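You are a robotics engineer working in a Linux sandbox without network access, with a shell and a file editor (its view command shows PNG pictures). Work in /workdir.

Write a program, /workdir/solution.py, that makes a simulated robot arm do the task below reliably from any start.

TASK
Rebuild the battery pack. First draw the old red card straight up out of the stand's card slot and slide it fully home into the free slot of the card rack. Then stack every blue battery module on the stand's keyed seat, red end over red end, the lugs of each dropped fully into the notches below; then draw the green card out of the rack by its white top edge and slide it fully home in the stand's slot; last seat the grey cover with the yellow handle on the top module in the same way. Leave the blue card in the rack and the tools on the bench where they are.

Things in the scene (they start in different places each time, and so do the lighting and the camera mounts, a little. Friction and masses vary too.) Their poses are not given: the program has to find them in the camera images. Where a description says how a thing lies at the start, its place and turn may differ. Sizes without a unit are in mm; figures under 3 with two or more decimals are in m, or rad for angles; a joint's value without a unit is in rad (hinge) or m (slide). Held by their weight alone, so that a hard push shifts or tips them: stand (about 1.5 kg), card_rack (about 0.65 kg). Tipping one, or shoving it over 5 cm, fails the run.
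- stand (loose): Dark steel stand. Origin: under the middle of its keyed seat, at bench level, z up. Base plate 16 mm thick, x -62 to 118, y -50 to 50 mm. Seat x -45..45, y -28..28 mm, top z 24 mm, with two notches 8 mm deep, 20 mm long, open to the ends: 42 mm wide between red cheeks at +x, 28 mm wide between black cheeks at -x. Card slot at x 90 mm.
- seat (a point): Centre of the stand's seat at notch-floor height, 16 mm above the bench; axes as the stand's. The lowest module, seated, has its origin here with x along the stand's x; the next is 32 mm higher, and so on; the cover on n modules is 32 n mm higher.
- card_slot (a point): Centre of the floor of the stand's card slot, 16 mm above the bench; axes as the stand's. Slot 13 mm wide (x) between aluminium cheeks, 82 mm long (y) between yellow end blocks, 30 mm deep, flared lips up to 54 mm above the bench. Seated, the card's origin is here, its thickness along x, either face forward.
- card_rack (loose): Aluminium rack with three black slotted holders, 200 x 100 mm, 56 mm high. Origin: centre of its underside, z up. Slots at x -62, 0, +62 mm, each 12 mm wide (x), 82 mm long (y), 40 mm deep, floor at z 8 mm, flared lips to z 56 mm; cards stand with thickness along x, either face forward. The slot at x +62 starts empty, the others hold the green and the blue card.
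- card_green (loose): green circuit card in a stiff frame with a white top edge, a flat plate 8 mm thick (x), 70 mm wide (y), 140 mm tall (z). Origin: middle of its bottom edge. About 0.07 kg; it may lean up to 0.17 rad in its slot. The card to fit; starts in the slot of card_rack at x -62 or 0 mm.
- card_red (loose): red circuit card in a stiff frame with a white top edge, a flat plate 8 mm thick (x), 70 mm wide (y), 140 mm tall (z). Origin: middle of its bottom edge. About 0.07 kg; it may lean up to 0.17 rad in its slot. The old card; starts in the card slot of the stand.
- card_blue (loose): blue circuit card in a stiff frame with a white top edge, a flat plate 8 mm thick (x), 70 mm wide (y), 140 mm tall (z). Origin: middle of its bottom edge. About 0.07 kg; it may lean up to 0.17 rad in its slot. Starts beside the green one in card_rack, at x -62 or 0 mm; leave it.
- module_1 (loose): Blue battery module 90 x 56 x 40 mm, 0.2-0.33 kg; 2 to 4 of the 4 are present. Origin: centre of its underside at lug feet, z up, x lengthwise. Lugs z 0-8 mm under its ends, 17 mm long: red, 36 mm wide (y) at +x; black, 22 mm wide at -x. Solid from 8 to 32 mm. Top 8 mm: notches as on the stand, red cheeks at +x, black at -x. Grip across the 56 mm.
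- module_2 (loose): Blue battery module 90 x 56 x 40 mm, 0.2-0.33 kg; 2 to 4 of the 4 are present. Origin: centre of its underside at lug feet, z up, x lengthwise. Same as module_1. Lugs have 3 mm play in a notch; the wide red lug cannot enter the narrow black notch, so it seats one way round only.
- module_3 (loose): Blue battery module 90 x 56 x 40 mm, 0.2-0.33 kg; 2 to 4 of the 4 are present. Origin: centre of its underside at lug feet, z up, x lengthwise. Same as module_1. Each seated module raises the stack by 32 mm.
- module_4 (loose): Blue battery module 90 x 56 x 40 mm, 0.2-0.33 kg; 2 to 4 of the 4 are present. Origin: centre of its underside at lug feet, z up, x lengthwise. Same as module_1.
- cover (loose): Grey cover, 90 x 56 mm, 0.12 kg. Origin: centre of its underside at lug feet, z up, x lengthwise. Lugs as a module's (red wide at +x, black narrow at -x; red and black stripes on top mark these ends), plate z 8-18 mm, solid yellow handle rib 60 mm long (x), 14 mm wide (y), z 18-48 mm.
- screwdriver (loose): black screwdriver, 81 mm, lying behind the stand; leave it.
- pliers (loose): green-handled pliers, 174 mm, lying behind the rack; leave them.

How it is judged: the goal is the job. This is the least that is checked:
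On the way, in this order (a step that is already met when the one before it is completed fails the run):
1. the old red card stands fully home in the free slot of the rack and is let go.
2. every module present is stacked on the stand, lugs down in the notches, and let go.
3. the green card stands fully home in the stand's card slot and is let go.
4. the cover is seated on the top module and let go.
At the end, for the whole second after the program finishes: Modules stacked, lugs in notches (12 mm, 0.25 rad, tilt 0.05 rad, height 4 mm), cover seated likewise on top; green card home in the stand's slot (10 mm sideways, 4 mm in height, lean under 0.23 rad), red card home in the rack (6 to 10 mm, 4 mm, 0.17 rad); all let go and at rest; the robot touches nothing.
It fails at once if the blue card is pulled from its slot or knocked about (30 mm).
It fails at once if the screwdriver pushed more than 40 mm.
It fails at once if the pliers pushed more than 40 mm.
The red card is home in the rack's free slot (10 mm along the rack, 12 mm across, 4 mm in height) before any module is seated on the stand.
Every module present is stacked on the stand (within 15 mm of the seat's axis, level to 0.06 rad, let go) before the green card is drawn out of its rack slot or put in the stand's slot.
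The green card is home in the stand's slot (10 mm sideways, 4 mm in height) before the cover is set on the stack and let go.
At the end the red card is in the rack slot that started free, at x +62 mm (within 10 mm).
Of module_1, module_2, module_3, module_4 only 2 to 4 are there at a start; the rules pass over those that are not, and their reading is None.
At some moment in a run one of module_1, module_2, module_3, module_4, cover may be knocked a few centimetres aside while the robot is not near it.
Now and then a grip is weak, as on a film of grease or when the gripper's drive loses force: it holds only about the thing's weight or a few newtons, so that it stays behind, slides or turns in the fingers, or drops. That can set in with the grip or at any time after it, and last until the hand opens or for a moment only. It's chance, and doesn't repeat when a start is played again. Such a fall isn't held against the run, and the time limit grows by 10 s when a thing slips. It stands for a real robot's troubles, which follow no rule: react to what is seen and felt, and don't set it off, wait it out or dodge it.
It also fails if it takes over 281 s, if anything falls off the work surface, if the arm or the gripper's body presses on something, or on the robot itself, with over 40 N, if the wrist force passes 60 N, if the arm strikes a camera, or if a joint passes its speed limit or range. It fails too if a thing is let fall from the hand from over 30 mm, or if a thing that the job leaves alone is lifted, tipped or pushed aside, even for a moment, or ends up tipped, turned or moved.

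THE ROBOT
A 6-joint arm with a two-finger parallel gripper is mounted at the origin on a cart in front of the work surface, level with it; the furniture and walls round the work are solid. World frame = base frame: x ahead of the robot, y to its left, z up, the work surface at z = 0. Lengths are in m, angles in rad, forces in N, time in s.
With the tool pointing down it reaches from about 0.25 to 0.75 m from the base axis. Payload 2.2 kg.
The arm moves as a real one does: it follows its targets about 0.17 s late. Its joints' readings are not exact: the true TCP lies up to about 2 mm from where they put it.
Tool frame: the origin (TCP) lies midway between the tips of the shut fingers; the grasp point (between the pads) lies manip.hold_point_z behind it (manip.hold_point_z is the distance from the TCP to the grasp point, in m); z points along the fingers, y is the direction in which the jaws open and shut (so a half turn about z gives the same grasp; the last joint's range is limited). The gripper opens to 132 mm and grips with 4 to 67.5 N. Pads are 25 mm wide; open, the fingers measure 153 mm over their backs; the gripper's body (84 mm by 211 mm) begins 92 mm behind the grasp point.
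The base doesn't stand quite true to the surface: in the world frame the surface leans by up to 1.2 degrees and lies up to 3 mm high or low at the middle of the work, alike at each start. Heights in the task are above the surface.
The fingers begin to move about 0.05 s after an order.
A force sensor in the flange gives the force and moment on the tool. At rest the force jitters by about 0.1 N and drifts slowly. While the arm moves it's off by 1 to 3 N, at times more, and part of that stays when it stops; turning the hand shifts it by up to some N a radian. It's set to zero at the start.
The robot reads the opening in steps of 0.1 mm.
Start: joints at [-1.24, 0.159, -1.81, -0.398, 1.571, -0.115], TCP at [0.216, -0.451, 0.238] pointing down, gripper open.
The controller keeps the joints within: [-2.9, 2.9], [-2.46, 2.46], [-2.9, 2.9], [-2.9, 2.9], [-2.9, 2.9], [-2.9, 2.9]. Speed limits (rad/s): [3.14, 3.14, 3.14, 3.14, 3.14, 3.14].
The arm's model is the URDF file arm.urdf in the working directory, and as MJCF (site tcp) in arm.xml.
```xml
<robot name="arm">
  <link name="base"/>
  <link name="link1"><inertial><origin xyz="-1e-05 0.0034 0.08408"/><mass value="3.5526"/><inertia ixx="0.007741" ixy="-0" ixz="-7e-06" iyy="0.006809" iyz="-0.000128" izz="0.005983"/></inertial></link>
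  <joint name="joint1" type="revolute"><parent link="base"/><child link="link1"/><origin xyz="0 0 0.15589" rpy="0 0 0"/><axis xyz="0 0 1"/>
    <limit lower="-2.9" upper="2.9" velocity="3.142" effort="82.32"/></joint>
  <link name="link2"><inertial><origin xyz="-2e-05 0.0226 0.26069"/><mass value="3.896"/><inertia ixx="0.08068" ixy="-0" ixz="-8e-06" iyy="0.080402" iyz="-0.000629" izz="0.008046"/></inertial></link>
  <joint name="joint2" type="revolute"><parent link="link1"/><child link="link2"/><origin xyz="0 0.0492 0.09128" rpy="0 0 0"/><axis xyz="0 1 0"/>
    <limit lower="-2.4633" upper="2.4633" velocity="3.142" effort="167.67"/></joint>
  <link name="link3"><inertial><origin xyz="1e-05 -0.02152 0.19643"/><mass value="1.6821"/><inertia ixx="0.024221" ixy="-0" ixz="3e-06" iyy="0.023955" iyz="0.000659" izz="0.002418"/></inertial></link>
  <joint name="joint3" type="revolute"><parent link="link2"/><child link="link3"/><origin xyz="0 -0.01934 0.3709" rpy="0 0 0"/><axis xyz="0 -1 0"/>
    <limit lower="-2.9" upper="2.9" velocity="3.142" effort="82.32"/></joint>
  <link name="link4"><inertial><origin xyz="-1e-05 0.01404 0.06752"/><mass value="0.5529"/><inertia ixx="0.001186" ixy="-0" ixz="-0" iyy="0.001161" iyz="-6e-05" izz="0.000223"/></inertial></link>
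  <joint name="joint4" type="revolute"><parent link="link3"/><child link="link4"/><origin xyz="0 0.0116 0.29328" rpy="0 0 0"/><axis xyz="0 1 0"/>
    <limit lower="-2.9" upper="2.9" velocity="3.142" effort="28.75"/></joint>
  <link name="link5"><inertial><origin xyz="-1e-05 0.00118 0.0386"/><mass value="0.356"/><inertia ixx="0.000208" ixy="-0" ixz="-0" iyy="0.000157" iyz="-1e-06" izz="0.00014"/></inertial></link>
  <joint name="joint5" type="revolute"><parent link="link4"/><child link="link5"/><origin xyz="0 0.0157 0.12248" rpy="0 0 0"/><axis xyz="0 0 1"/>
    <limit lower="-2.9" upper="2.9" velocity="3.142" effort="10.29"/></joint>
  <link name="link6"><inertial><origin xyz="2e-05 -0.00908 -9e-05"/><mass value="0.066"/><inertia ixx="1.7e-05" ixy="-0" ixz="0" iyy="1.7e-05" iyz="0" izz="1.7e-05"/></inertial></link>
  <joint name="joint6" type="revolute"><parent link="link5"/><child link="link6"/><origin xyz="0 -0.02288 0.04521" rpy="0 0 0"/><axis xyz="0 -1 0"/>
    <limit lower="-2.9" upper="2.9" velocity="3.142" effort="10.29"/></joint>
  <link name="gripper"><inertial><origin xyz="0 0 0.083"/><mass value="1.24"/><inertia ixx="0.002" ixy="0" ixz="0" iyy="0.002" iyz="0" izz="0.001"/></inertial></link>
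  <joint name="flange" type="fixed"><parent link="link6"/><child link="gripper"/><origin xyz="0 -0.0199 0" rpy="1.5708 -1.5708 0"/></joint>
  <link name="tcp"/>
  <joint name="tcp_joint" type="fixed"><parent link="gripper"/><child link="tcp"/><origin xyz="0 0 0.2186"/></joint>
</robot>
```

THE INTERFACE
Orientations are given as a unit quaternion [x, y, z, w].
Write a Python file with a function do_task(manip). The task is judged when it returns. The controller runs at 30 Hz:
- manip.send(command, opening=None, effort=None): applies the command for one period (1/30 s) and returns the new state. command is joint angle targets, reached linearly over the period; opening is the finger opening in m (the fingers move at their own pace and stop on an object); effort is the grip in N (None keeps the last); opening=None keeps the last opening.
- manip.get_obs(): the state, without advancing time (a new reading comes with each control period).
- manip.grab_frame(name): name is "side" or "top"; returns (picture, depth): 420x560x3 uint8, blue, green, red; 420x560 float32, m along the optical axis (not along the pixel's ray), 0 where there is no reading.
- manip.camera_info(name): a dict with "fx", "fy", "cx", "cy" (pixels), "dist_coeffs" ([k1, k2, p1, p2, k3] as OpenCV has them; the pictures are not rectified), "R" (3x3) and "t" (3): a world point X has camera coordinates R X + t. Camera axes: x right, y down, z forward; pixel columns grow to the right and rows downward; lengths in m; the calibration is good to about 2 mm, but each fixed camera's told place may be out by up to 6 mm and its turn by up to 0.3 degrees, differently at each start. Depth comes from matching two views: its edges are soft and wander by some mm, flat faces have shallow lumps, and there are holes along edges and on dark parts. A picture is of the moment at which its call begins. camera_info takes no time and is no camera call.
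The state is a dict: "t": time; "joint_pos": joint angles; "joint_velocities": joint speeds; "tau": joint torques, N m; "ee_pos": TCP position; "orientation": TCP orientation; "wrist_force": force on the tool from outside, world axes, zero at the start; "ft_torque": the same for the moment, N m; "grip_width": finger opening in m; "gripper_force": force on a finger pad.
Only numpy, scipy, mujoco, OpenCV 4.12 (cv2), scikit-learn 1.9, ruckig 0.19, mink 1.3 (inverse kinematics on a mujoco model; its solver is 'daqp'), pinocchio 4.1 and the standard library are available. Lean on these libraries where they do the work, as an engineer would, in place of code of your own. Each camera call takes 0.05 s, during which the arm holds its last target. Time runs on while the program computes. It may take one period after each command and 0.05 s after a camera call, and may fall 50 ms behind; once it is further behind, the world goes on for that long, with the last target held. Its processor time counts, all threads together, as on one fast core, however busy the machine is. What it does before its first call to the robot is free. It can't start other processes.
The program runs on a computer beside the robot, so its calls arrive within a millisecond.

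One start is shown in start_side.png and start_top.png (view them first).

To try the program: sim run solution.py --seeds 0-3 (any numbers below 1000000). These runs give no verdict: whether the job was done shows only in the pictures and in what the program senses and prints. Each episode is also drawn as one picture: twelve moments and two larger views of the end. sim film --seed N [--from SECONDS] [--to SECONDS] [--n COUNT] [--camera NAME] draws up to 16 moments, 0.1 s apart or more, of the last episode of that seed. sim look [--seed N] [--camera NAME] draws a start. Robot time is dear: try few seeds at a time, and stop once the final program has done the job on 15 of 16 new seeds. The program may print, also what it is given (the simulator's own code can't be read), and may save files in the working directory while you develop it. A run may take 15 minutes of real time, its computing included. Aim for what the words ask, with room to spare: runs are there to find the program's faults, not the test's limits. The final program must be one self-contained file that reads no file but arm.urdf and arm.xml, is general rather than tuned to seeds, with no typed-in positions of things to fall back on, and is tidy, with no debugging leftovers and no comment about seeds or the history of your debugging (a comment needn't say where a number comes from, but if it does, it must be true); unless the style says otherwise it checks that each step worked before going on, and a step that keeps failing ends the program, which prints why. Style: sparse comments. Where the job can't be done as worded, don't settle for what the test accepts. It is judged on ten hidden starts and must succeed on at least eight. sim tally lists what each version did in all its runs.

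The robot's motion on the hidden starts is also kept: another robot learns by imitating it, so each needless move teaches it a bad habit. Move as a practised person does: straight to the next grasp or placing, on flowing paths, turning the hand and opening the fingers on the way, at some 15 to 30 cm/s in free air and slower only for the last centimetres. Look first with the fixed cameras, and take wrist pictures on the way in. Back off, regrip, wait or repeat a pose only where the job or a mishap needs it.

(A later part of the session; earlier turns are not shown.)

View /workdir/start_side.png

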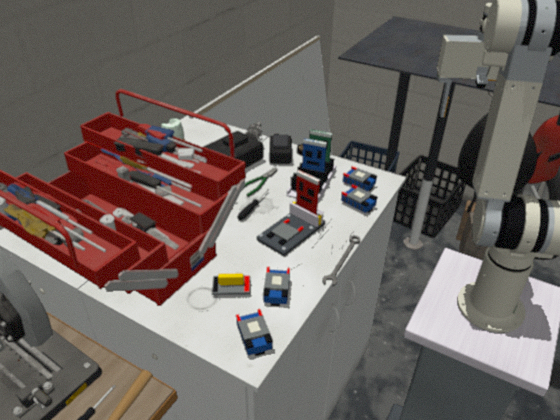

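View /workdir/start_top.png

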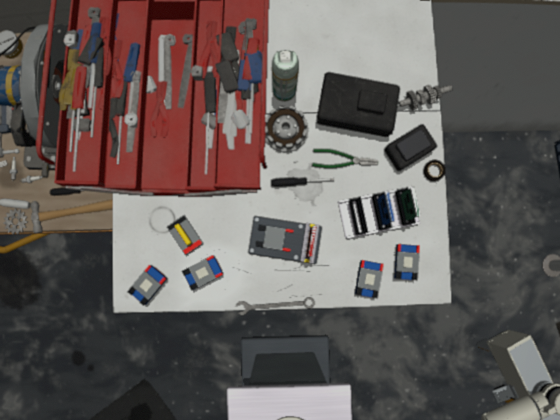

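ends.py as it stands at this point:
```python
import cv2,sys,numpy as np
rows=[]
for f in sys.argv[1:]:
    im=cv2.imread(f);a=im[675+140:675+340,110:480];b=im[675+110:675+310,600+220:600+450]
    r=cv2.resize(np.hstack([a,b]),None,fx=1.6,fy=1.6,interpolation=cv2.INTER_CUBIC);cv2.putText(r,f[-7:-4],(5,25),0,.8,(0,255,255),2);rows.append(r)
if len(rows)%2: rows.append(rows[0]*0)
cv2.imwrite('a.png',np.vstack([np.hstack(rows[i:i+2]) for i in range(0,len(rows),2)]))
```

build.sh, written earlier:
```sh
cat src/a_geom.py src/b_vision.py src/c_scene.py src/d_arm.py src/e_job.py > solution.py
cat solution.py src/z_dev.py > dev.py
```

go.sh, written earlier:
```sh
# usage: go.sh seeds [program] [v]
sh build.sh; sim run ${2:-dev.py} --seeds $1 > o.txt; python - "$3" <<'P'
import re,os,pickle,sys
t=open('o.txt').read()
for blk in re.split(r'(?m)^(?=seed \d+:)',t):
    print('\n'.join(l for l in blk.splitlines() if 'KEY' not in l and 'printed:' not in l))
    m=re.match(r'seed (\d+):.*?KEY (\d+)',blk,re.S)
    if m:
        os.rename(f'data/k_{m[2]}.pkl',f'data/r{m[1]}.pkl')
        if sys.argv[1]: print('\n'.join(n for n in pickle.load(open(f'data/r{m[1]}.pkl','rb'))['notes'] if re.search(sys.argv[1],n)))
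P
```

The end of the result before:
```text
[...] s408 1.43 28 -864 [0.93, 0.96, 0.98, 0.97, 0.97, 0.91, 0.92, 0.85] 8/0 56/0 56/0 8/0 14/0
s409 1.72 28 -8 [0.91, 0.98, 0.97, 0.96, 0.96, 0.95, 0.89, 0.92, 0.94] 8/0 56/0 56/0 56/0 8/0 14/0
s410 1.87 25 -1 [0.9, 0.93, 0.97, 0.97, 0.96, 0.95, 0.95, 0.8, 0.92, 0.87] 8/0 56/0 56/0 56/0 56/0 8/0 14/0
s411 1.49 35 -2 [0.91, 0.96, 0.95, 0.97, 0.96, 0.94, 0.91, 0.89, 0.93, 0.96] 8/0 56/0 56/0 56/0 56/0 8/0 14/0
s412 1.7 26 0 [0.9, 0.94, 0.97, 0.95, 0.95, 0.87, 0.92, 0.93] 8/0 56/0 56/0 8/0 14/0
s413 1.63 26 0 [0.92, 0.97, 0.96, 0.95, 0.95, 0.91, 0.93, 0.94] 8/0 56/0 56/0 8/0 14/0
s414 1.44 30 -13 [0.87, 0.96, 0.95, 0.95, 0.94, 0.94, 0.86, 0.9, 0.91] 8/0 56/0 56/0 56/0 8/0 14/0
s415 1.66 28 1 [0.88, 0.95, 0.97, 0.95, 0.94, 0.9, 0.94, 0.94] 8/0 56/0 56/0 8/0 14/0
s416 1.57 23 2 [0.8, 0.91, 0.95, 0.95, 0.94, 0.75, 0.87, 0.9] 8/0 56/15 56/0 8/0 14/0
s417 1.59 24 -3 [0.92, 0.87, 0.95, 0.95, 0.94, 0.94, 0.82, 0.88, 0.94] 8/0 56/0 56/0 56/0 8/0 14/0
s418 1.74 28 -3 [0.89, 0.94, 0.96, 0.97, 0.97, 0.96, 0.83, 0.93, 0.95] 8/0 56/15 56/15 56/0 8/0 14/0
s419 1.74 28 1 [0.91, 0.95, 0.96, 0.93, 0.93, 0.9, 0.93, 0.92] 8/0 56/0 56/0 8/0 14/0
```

```bash
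cd /workdir && sed -i '/note("rack"/d' src/c_scene.py && sh build.sh && awk 'length>120' solution.py; grep -c "note(" solution.py; sim run solution.py --seeds 500-503; sim run solution.py --seeds 504-507; python ends.py pics/film_*_50[0-7].png
```

View /workdir/a.png

```text
0
seed 500: ran (43.71 s, 1.14 s of it while the program computed)
  peaks (forces smoothed over 0.04 s; joint_speed as a share of its limit): {'wrist_N': 9.74, 'joint_speed': 0.64}
  printed:
    31.4 s: the grip is weak
    The pack is rebuilt.
seed 501: ran (37.48 s, 1.01 s of it while the program computed)
  peaks (forces smoothed over 0.04 s; joint_speed as a share of its limit): {'wrist_N': 9.2, 'joint_speed': 0.68}
  printed:
    The pack is rebuilt.
seed 502: ran (42.59 s, 1.26 s of it while the program computed)
  peaks (forces smoothed over 0.04 s; joint_speed as a share of its limit): {'wrist_N': 8.32, 'joint_speed': 0.52}
  printed:
    The pack is rebuilt.
seed 503: ran (56.43 s, 2.66 s of it while the program computed)
  peaks (forces smoothed over 0.04 s; joint_speed as a share of its limit): {'wrist_N': 10.95, 'joint_speed': 0.61}
  printed:
    The pack is rebuilt.
seed 500 drawn, picture: /workdir/pics/film_112_500.png
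seed 501 drawn, picture: /workdir/pics/film_112_501.png
seed 502 drawn, picture: /workdir/pics/film_112_502.png
seed 503 drawn, picture: /workdir/pics/film_112_503.png
4 run
seed 504: ran (38.46 s, 1.62 s of it while the program computed)
  peaks (forces smoothed over 0.04 s; joint_speed as a share of its limit): {'wrist_N': 25.81, 'joint_speed': 0.54}
  printed:
    4.3 s: the grip is weak
    The pack is rebuilt.
seed 505: ran (33.03 s, 1.1 s of it while the program computed)
  peaks (forces smoothed over 0.04 s; joint_speed as a share of its limit): {'wrist_N': 7.9, 'joint_speed': 0.46}
  printed:
    9.6 s: the grip is weak
    20.9 s: the grip is weak
    The pack is rebuilt.
seed 506: ran (37.62 s, 1.18 s of it while the program computed)
  peaks (forces smoothed over 0.04 s; joint_speed as a share of its limit): {'wrist_N': 8.13, 'joint_speed': 0.62}
  printed:
    25.2 s: the grip is weak
    31.5 s: the grip is weak
    The pack is rebuilt.
seed 507: ran (41.39 s, 1.06 s of it while the program computed)
  peaks (forces smoothed over 0.04 s; joint_speed as a share of its limit): {'wrist_N': 6.65, 'joint_speed': 0.62}
  printed:
    The pack is rebuilt.
seed 504 drawn, picture: /workdir/pics/film_116_504.png
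seed 505 drawn, picture: /workdir/pics/film_116_505.png
seed 506 drawn, picture: /workdir/pics/film_116_506.png
seed 507 drawn, picture: /workdir/pics/film_116_507.png
4 run
```

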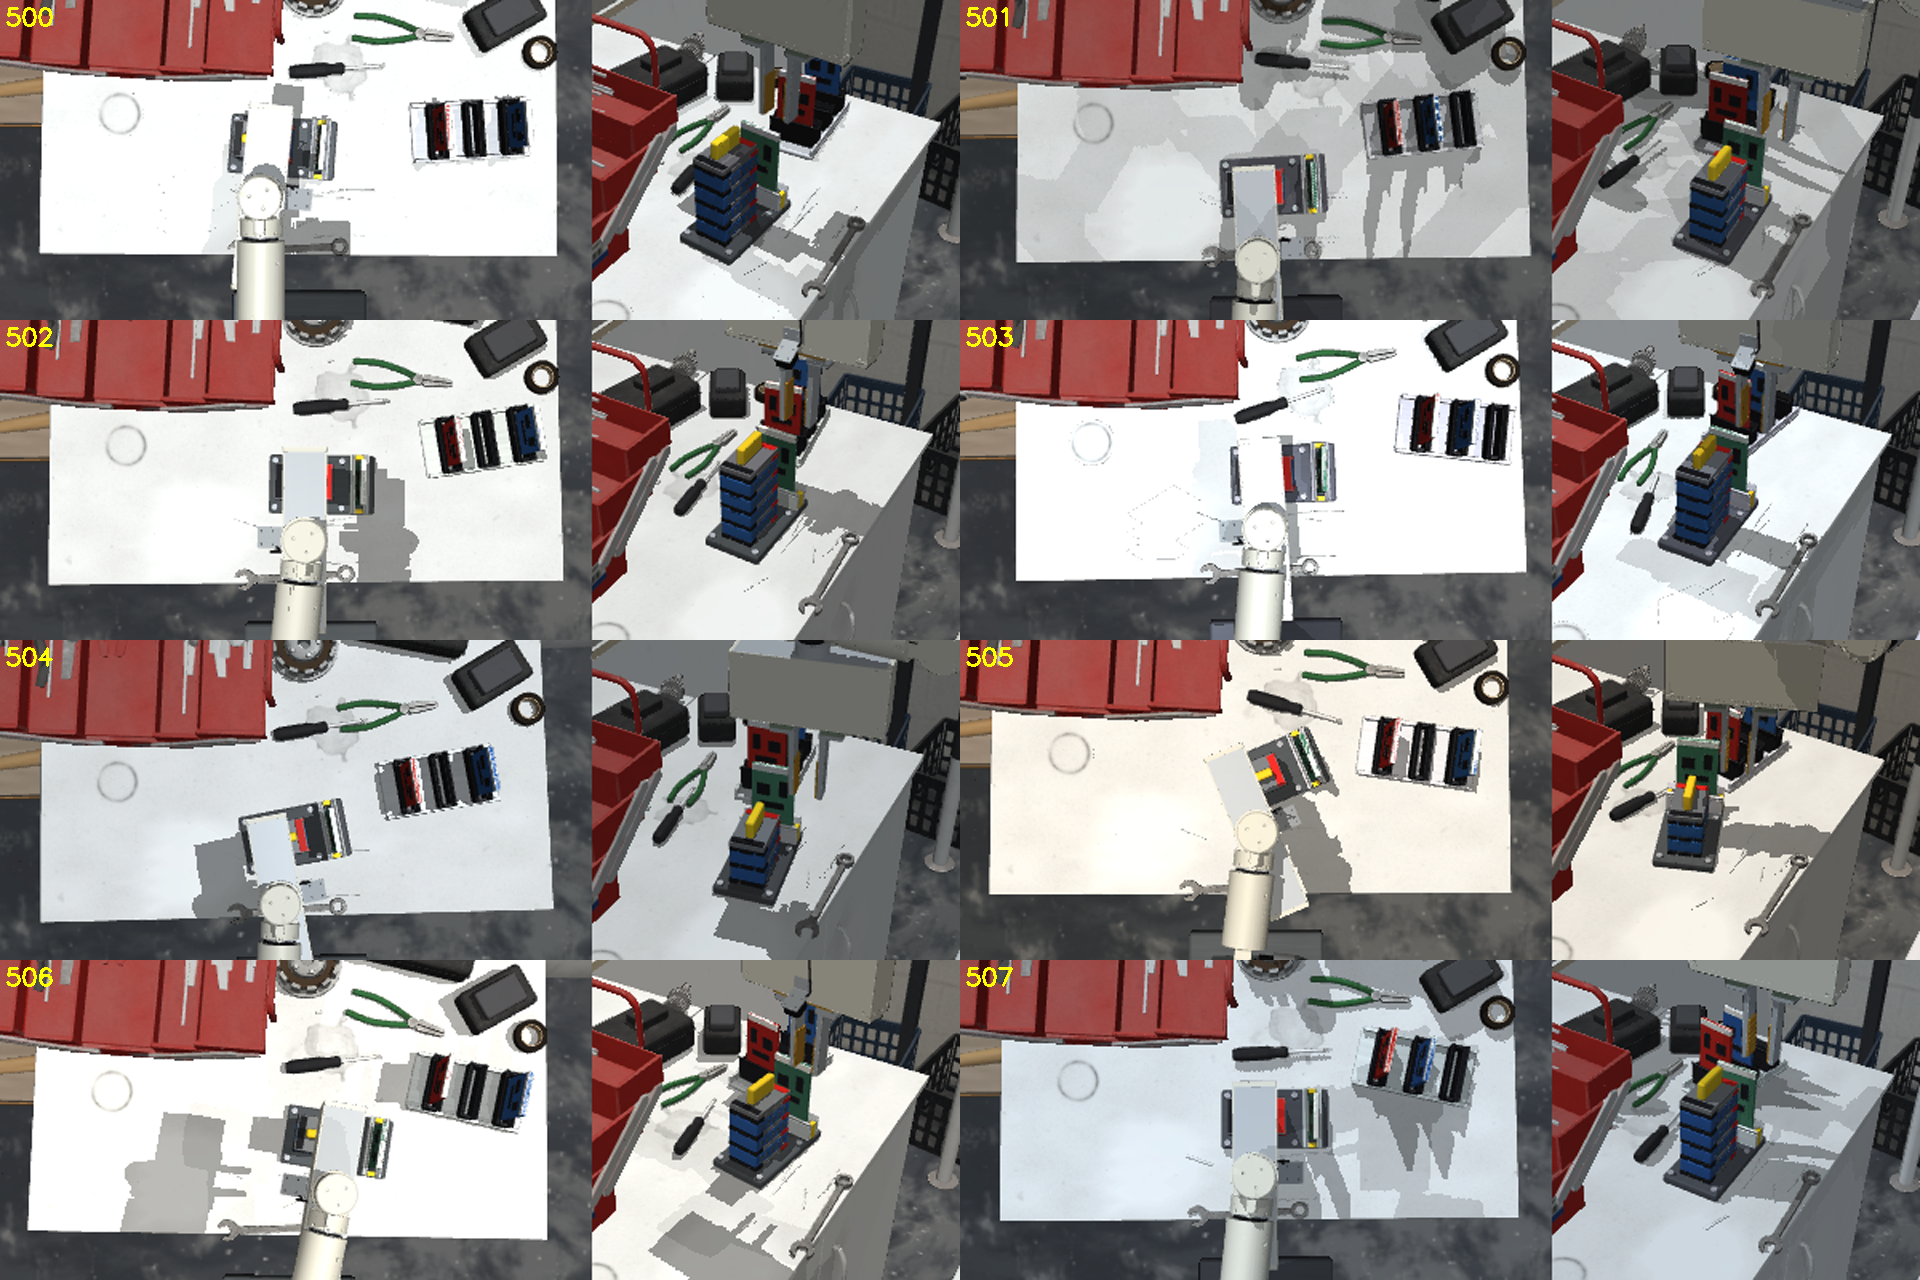

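View /workdir/pics/film_112_503.png

View /workdir/pics/film_116_504.png

```bash
cd /workdir && sim tally | tail -4
```

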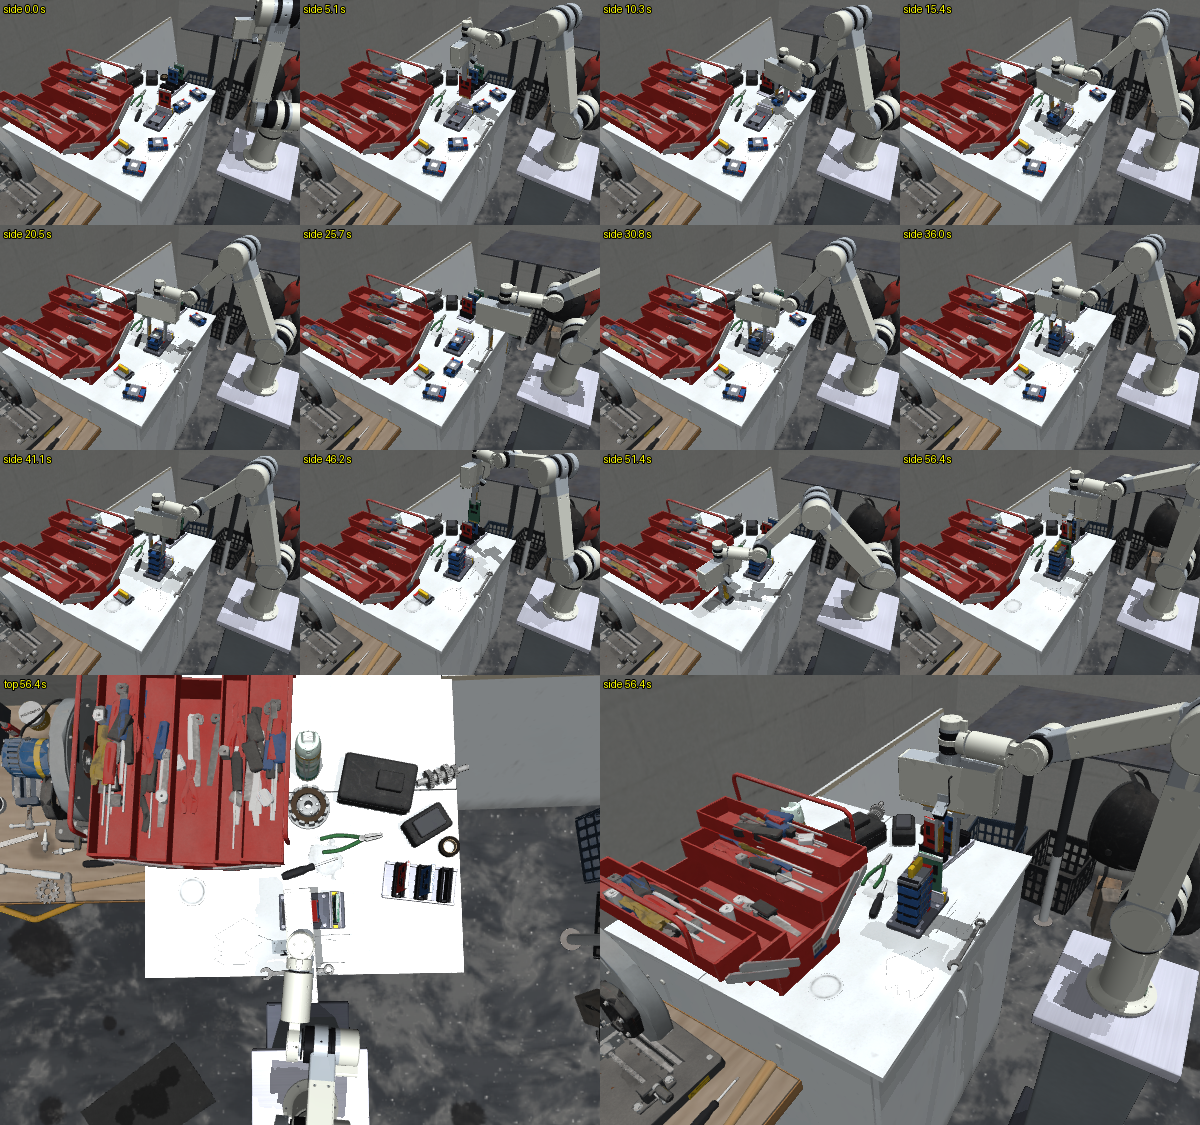

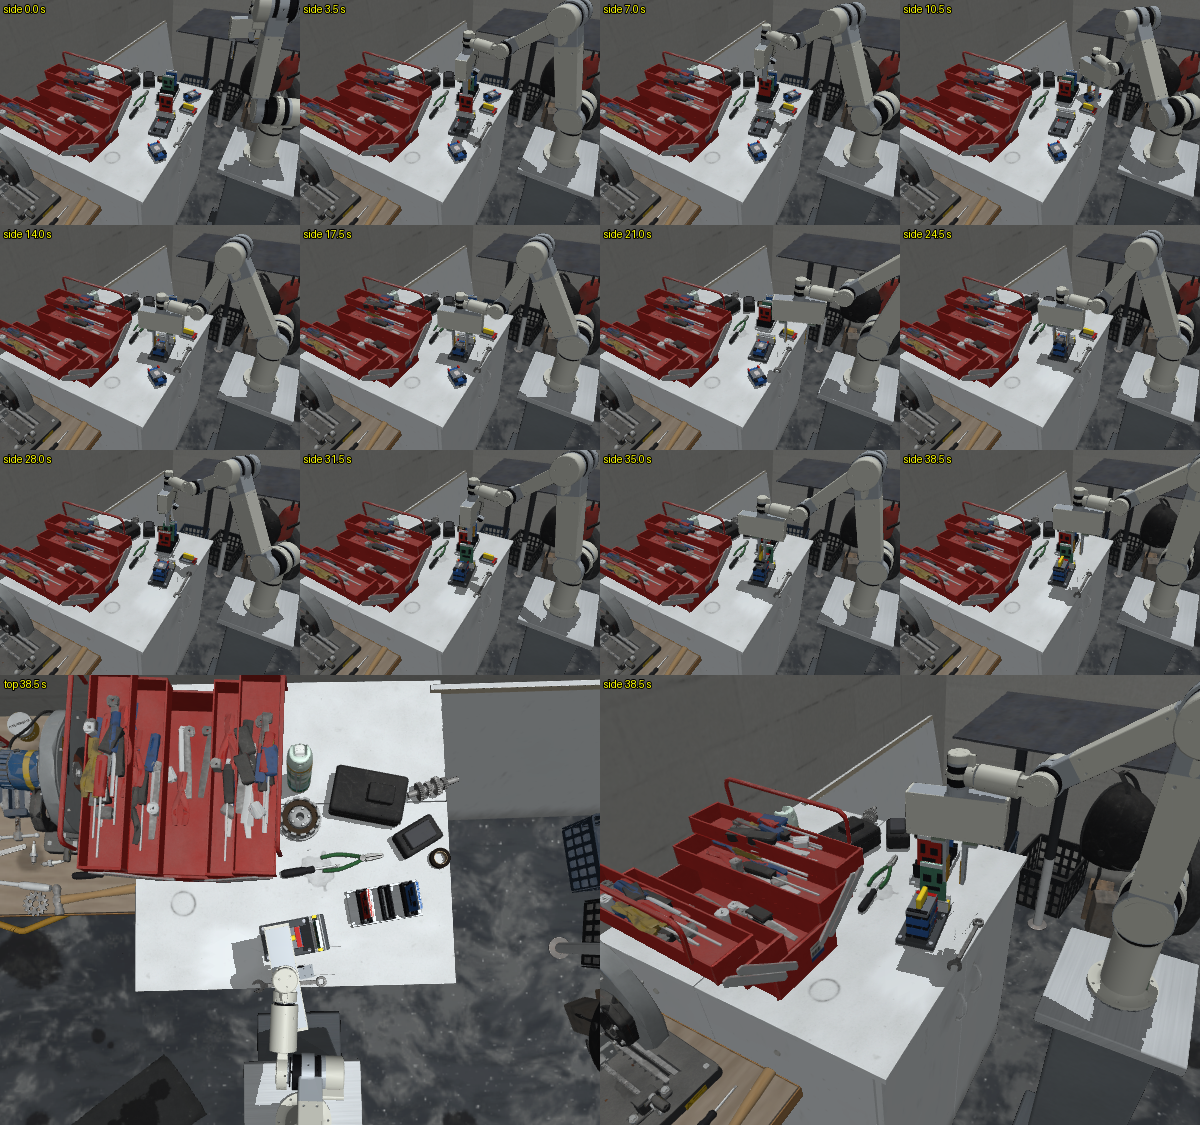

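```text
version 25, probe.py: 22 runs, on seeds 201,309,400-419; peak wrist force 0 N, highest fall 0 mm, largest shift of a thing to be left alone 0 mm
version 26, dev.py: 1 runs, on seeds 206; peak wrist force 12 N, highest fall 0 mm, largest shift of a thing to be left alone 2 mm
version 27, solution.py: 12 runs, on seeds 300-311; peak wrist force 10 N, highest fall 0 mm, largest shift of a thing to be left alone 3 mm
version 28, solution.py as it stands: 8 runs, on seeds 500-507; peak wrist force 26 N, highest fall 0 mm, largest shift of a thing to be left alone 3 mm
```

```bash
cd /workdir && sh go.sh 503-504 dev.py '^\S+ (touch|refind|plan|inhand|verify (module|stand))'
```

```text

seed 503: ran (44.62 s, 1.78 s of it while the program computed)
  peaks (forces smoothed over 0.04 s; joint_speed as a share of its limit): {'wrist_N': 7.74, 'joint_speed': 0.6}
    30.5 s: the grip is weak
    31.4 s: the grip is weak
    The pack is rebuilt.
0.12 plan red card 8 0 34 [526.6 -76.6 129.5  12.6 -11.   -1.9] False
4.74 inhand [ 0.  -0.6 -0.3] [-0.5  0.  -0. ] 0.96 0.95
6.81 touch red card -0.71 [0.3 0.4 3.8] [29.3 -7.5 -0.9] [-0.2 -0.5 -0.7]
6.92 plan module 56 0 80 [ 462.7 -155.1    8.8 1233.2    0.2  -13.5] False
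8.07 verify module [-0.2 -0.3  0. ] [ 0.  -0.  -0.7] 0.90 True [0.74]
10.07 inhand [1.7 0.  1.4] [-0.  -3.7  0. ] 0.73 0.70
11.61 touch module 0.27 [-0.3 -1.   5.2] [-29.7   8.3   0.9] [0.1 0.9 0.3]
11.72 plan module 56 0 80 [434.6 169.5   7.9 600.1  -8.2 -10.6] False
12.64 verify module [ 0.  -0.2 -0. ] [ 0.  -0.   0.2] 0.96 True [1.0]
12.68 verify module [1.6 2.4 0. ] [-0.  -0.   5.8] 0.81 False [0.77]
14.01 verify module [ 0.1 -0.4 -0. ] [-0.  -0.  -0.1] 0.98 True [1.0]
14.07 verify stand [ 0.1 -0.   0. ] [0. 0. 0.] 0.82 True [0.61]
14.11 verify module [ 0.1 -0.4 -0. ] [-0.  -0.  -0.1] 0.98 True [1.0]
14.54 inhand [-0.7 -0.   0. ] [-0.  -0.1  0. ] 0.81 0.81
14.57 verify module [ 0.1 -0.4  0. ] [0. 0. 0.] 0.98 True [1.0]
16.11 touch module -0.32 [0.1 0.6 2.2] [-5.5 -9.8 -0.7] [ 0.1  0.7 -0.3]
16.23 plan module 56 0 80 [455.  341.1   7.6 264.3 -11.1  -7.2] False
17.74 verify module [-0.  -0.1  0. ] [ 0.  0. -0.] 0.95 True [0.77]
17.77 verify module [-1.4 -0.5  0. ] [-0.   0.   0.2] 0.97 True [1.0]
17.88 verify stand [ 0.1 -0.   0. ] [ 0.   0.  -0.1] 0.85 True [0.59]
17.91 verify module [-0.  0.  0.] [ 0. -0.  0.] 0.97 True [1.0]
19.07 verify module [-0.  0.  0.] [ 0. -0.  0.] 0.97 True [1.0]
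20.18 inhand [-0.  0. -0.] [-0.  -0.8 -0. ] 0.80 0.81
20.21 verify module [-0.  0.  0.] [ 0. -0.  0.] 0.97 True [1.0]
21.74 touch module -0.60 [-0.  -0.   3.9] [-10.9  -9.9  -0.8] [ 0.1  0.5 -0.6]
21.86 plan module 56 0 80 [ 425.6 -305.9    9.9 -431.3  -13.1    1.9] False
23.38 verify module [ 0.1 -0.1  0. ] [-0.  0.  0.] 0.96 True [0.99]
23.44 verify module [-1.3 -0.6 -0. ] [-0.  0. -0.] 0.98 True [1.0]
23.51 verify stand [ 0.  -0.1 -0. ] [ 0.  -0.   0.1] 0.82 True [0.56]
23.54 verify module [-0. -0.  0.] [-0.  0.  0.] 0.98 True [1.0]
24.77 verify module [ 0. -0.  0.] [-0.  0.  0.] 0.98 True [1.0]
25.88 inhand [-3.2  0.   3.8] [0.  3.4 0. ] 0.66 0.80
25.91 verify module [-0. -0.  0.] [-0. -0.  0.] 0.98 True [1.0]
27.38 touch module 0.39 [-1.1  0.1  2.2] [-4.4  9.   0.1] [-0.   0.3  0.4]
27.49 plan green card 8 0 36 [ 590.7 -377.6  125.2 -126.6  -13.3    8.5] False
29.24 verify module [ 1.6 -0.5  0. ] [ 0.  -0.   0.3] 0.97 True [1.0]
29.31 verify stand [-0.1 -0.1 -0. ] [ 0. -0. -0.] 0.80 True [0.54]
29.34 verify module [-0. -0. -0.] [-0.  0.  0.] 0.97 True [1.0]
33.71 inhand [0.  1.8 2.7] [ 0.3  0.  -0. ] 0.81 0.86
35.54 touch green card 0.40 [-0.5 -0.5  3.6] [-17.9   2.9   0. ] [0.1 0.4 0.4]
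35.66 plan cover 14 0 38 [ 570.6  257.9   19.5 -172.9  -13.8   -1.6] False
38.54 verify module [-0. -0.  0.] [0. 0. 0.] 0.97 True [1.0]
39.42 inhand [ 5.2 -0.  -1.5] [-0.  -5.4  0. ] 0.73 0.67
39.54 verify module [ 0. -0.  0.] [-0.   0.  -0.1] 0.97 True [1.0]
41.08 touch cover -0.45 [0.3 0.1 3.4] [-14.3  -1.1  -1.1] [ 0.1  0.4 -0.5]
seed 504: ran (30.67 s, 1.61 s of it while the program computed)
  peaks (forces smoothed over 0.04 s; joint_speed as a share of its limit): {'wrist_N': 8.04, 'joint_speed': 0.54}
    The pack is rebuilt.
seed 503 drawn, picture: /workdir/pics/film_118_503.png
seed 504 drawn, picture: /workdir/pics/film_118_504.png
2 run
0.12 plan red card 8 0 34 [498.9 -45.6 133.6 172.5 -12.6   2.3] False
4.83 inhand [ 0.   1.4 -0.7] [ 1.6 -0.   0. ] 0.96 0.96
6.86 touch red card -0.37 [-0.7  0.4  3.7] [21.  -4.2 -1.6] [-0.4 -0.5 -0.4]
6.97 plan module 56 0 80 [ 439.5 -282.8   12.7 1062.3   -3.3  -12.8] False
8.03 verify module [-1.4  0.3  0. ] [-0.  -0.   2.3] 0.90 False [1.0]
10.53 inhand [-0.2 -0.   2.2] [-0. -1. -0.] 0.84 0.84
12.03 touch module 0.21 [ 0.2 -1.3  2.3] [-14.1   9.5   0.8] [-0.   0.2  0.2]
12.14 plan module 56 0 80 [ 419.3  207.    10.6 2488.5   12.5   -5.5] False
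13.06 verify module [ 0.1 -0.2  0. ] [-0.   0.  -0.4] 0.94 True [1.0]
13.12 verify module [ 1.2  0.8 -0. ] [ 0.  -0.   0.2] 0.97 False [0.94]
14.46 verify module [ 1.1 -0.1 -0. ] [ 0.  -0.  -0.3] 0.98 True [1.0]
14.53 verify stand [-0.  0. -0.] [ 0. -0.  0.] 0.85 True [0.61]
14.56 verify module [ 0.  0. -0.] [-0. -0. -0.] 0.98 True [1.0]
14.96 inhand [0.2 0.  2.6] [ 0.  -0.2  0. ] 0.84 0.87
14.99 verify module [0. 0. 0.] [ 0.   0.  -0.1] 0.98 True [1.0]
16.49 touch module -0.41 [ 0.1 -2.3  5.2] [-63.9  10.1  -0.7] [ 0.   0.1 -0.4]
16.61 plan green card 8 0 34 [ 577.1 -239.3  126.5  150.6  -13.1   -8.2] False
17.99 verify module [-0.1  0.5 -0. ] [ 0.   0.  -0.9] 0.88 True [1.0]
19.26 verify module [0.7 0.2 0. ] [ 0.  0. -0.] 0.98 True [1.0]
19.32 verify stand [-0.1  0.   0. ] [-0.  0.  0.] 0.82 True [0.6]
20.46 inhand [-0.   4.7 -0.9] [1.9 0.  0. ] 0.86 0.92
22.29 touch green card 0.46 [-0.1 -1.2  4.5] [-26.4   6.3   0.4] [0.2 0.6 0.5]
22.41 plan cover 14 0 38 [ 415.7 -161.    20.8  -30.6  -14.    -3.3] False
24.73 verify module [ 0.8  0.1 -0. ] [ 0.  0. -0.] 0.98 True [1.0]
25.96 inhand [-2.3  0.   0.7] [-0.  -0.8 -0. ] 0.89 0.88
27.49 touch cover 0.23 [-0.2 -0.4  4.4] [-24.1  -2.7  -1.7] [0.1 0.7 0.2]
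```

```bash
cd /workdir && sim run solution.py --seeds 508-511; sim run solution.py --seeds 512-515; python ends.py pics/film_*_50[89].png pics/film_*_51[0-5].png; sim tally | tail -3
```

View /workdir/a.png

```text
seed 508: ran (42.39 s, 1.49 s of it while the program computed)
  peaks (forces smoothed over 0.04 s; joint_speed as a share of its limit): {'wrist_N': 6.82, 'joint_speed': 0.68}
  printed:
    9.7 s: the grip is weak
    The pack is rebuilt.
seed 509: ran (42.08 s, 0.94 s of it while the program computed)
  peaks (forces smoothed over 0.04 s; joint_speed as a share of its limit): {'wrist_N': 7.74, 'joint_speed': 0.59}
  printed:
    The pack is rebuilt.
seed 510: ran (35.5 s, 0.9 s of it while the program computed)
  peaks (forces smoothed over 0.04 s; joint_speed as a share of its limit): {'wrist_N': 8.85, 'joint_speed': 0.65}
  printed:
    The pack is rebuilt.
seed 511: ran (41.28 s, 1.44 s of it while the program computed)
  peaks (forces smoothed over 0.04 s; joint_speed as a share of its limit): {'wrist_N': 5.97, 'joint_speed': 0.58}
  printed:
    16.5 s: the grip is lost
    The pack is rebuilt.
seed 508 drawn, picture: /workdir/pics/film_122_508.png
seed 509 drawn, picture: /workdir/pics/film_122_509.png
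seed 510 drawn, picture: /workdir/pics/film_122_510.png
seed 511 drawn, picture: /workdir/pics/film_122_511.png
4 run
seed 512: ran (37.13 s, 1.09 s of it while the program computed)
  peaks (forces smoothed over 0.04 s; joint_speed as a share of its limit): {'wrist_N': 6.14, 'joint_speed': 0.67}
  printed:
    The pack is rebuilt.
seed 513: ran (42.4 s, 0.97 s of it while the program computed)
  peaks (forces smoothed over 0.04 s; joint_speed as a share of its limit): {'wrist_N': 7.66, 'joint_speed': 0.59}
  printed:
    The pack is rebuilt.
seed 514: ran (36.55 s, 1.05 s of it while the program computed)
  peaks (forces smoothed over 0.04 s; joint_speed as a share of its limit): {'wrist_N': 7.65, 'joint_speed': 0.7}
  printed:
    The pack is rebuilt.
seed 515: ran (41.5 s, 1.03 s of it while the program computed)
  peaks (forces smoothed over 0.04 s; joint_speed as a share of its limit): {'wrist_N': 7.47, 'joint_speed': 0.63}
  printed:
    The pack is rebuilt.
seed 512 drawn, picture: /workdir/pics/film_126_512.png
seed 513 drawn, picture: /workdir/pics/film_126_513.png
seed 514 drawn, picture: /workdir/pics/film_126_514.png
seed 515 drawn, picture: /workdir/pics/film_126_515.png
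4 run
version 27, solution.py: 12 runs, on seeds 300-311; peak wrist force 10 N, highest fall 0 mm, largest shift of a thing to be left alone 3 mm
version 28, solution.py as it stands: 16 runs, on seeds 500-515; peak wrist force 26 N, highest fall 0 mm, largest shift of a thing to be left alone 4 mm
version 29, dev.py: 2 runs, on seeds 503-504; peak wrist force 8 N, highest fall 0 mm, largest shift of a thing to be left alone 2 mm
```

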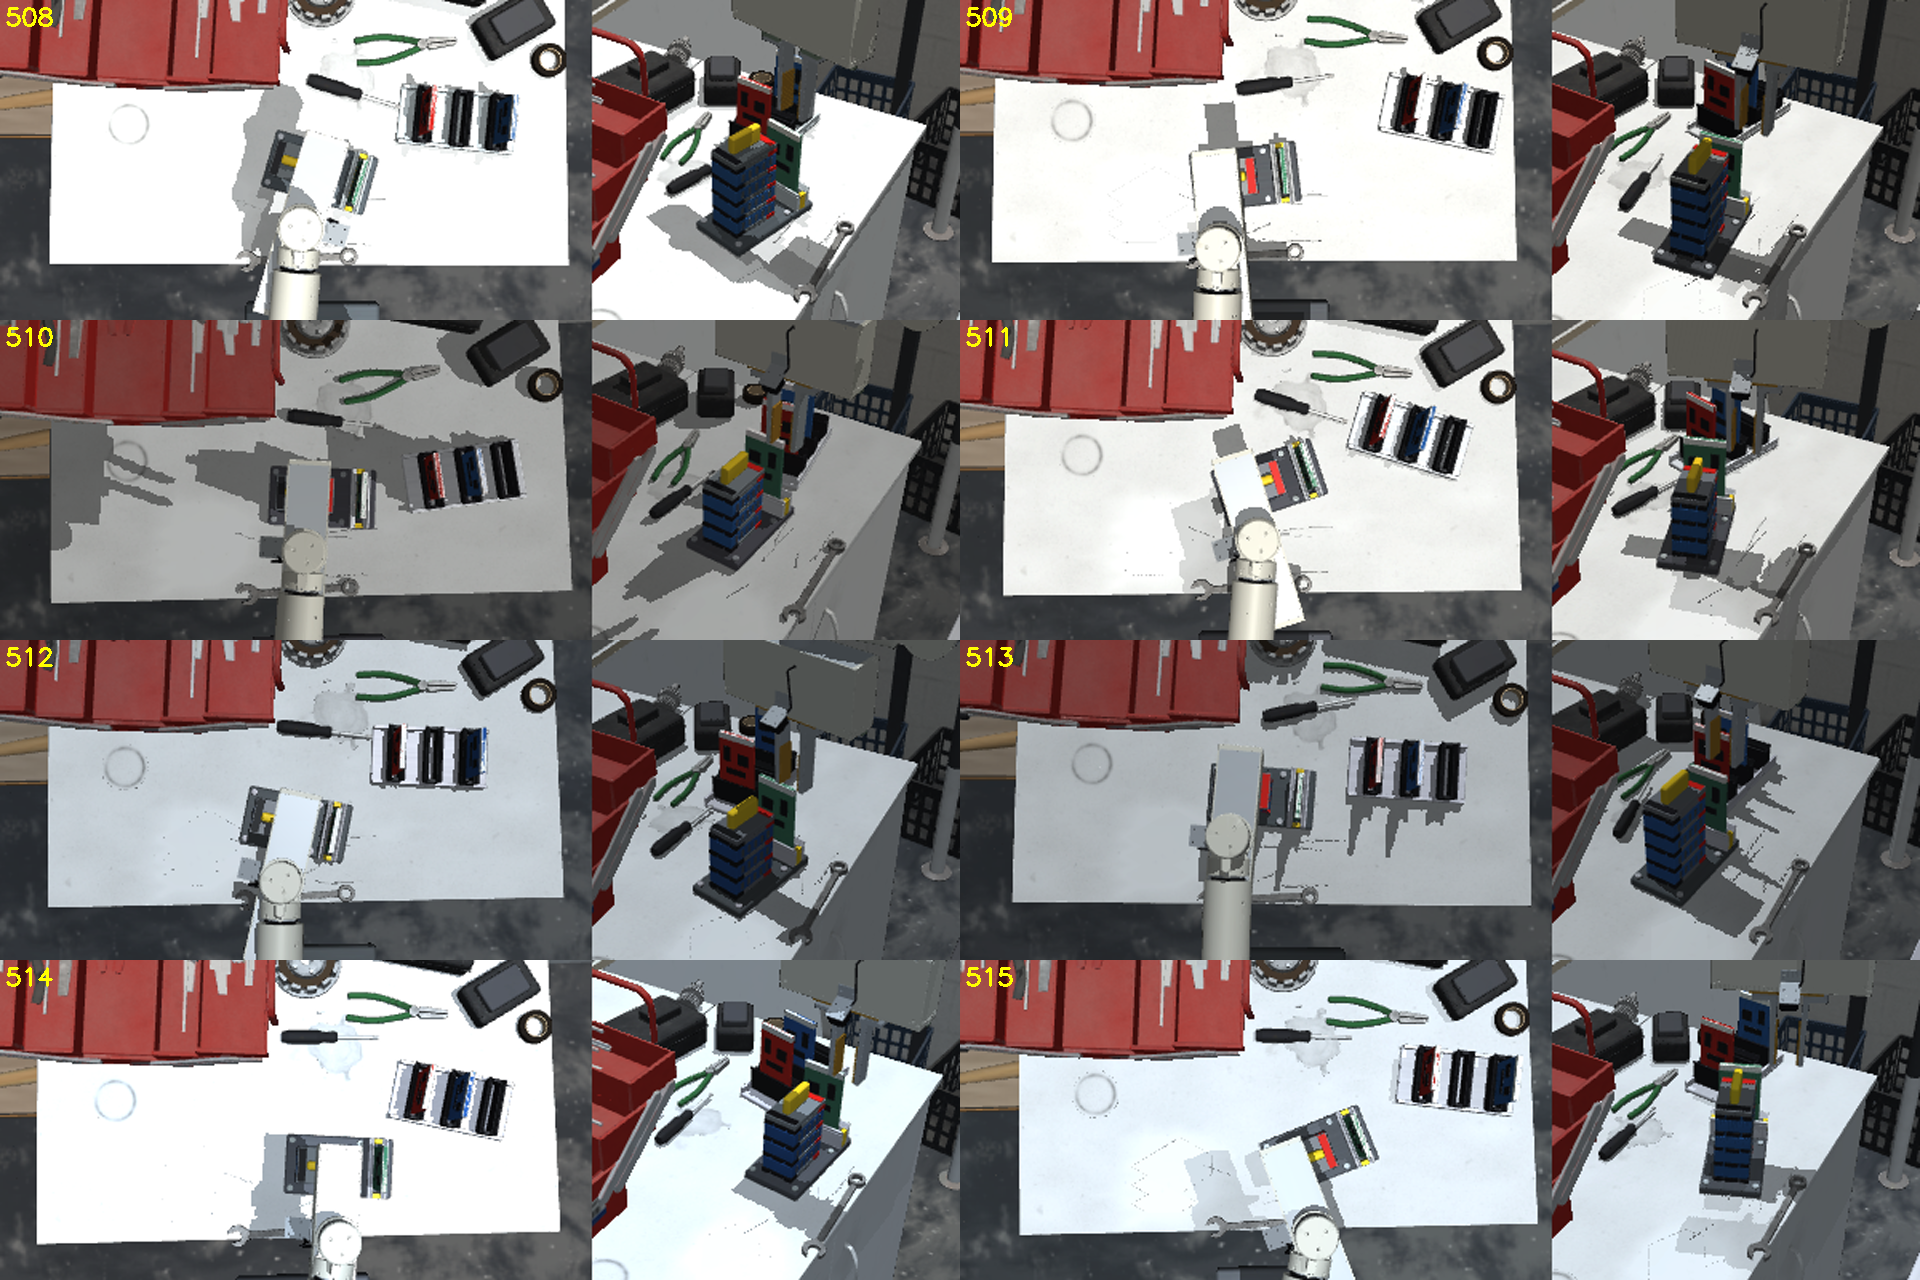

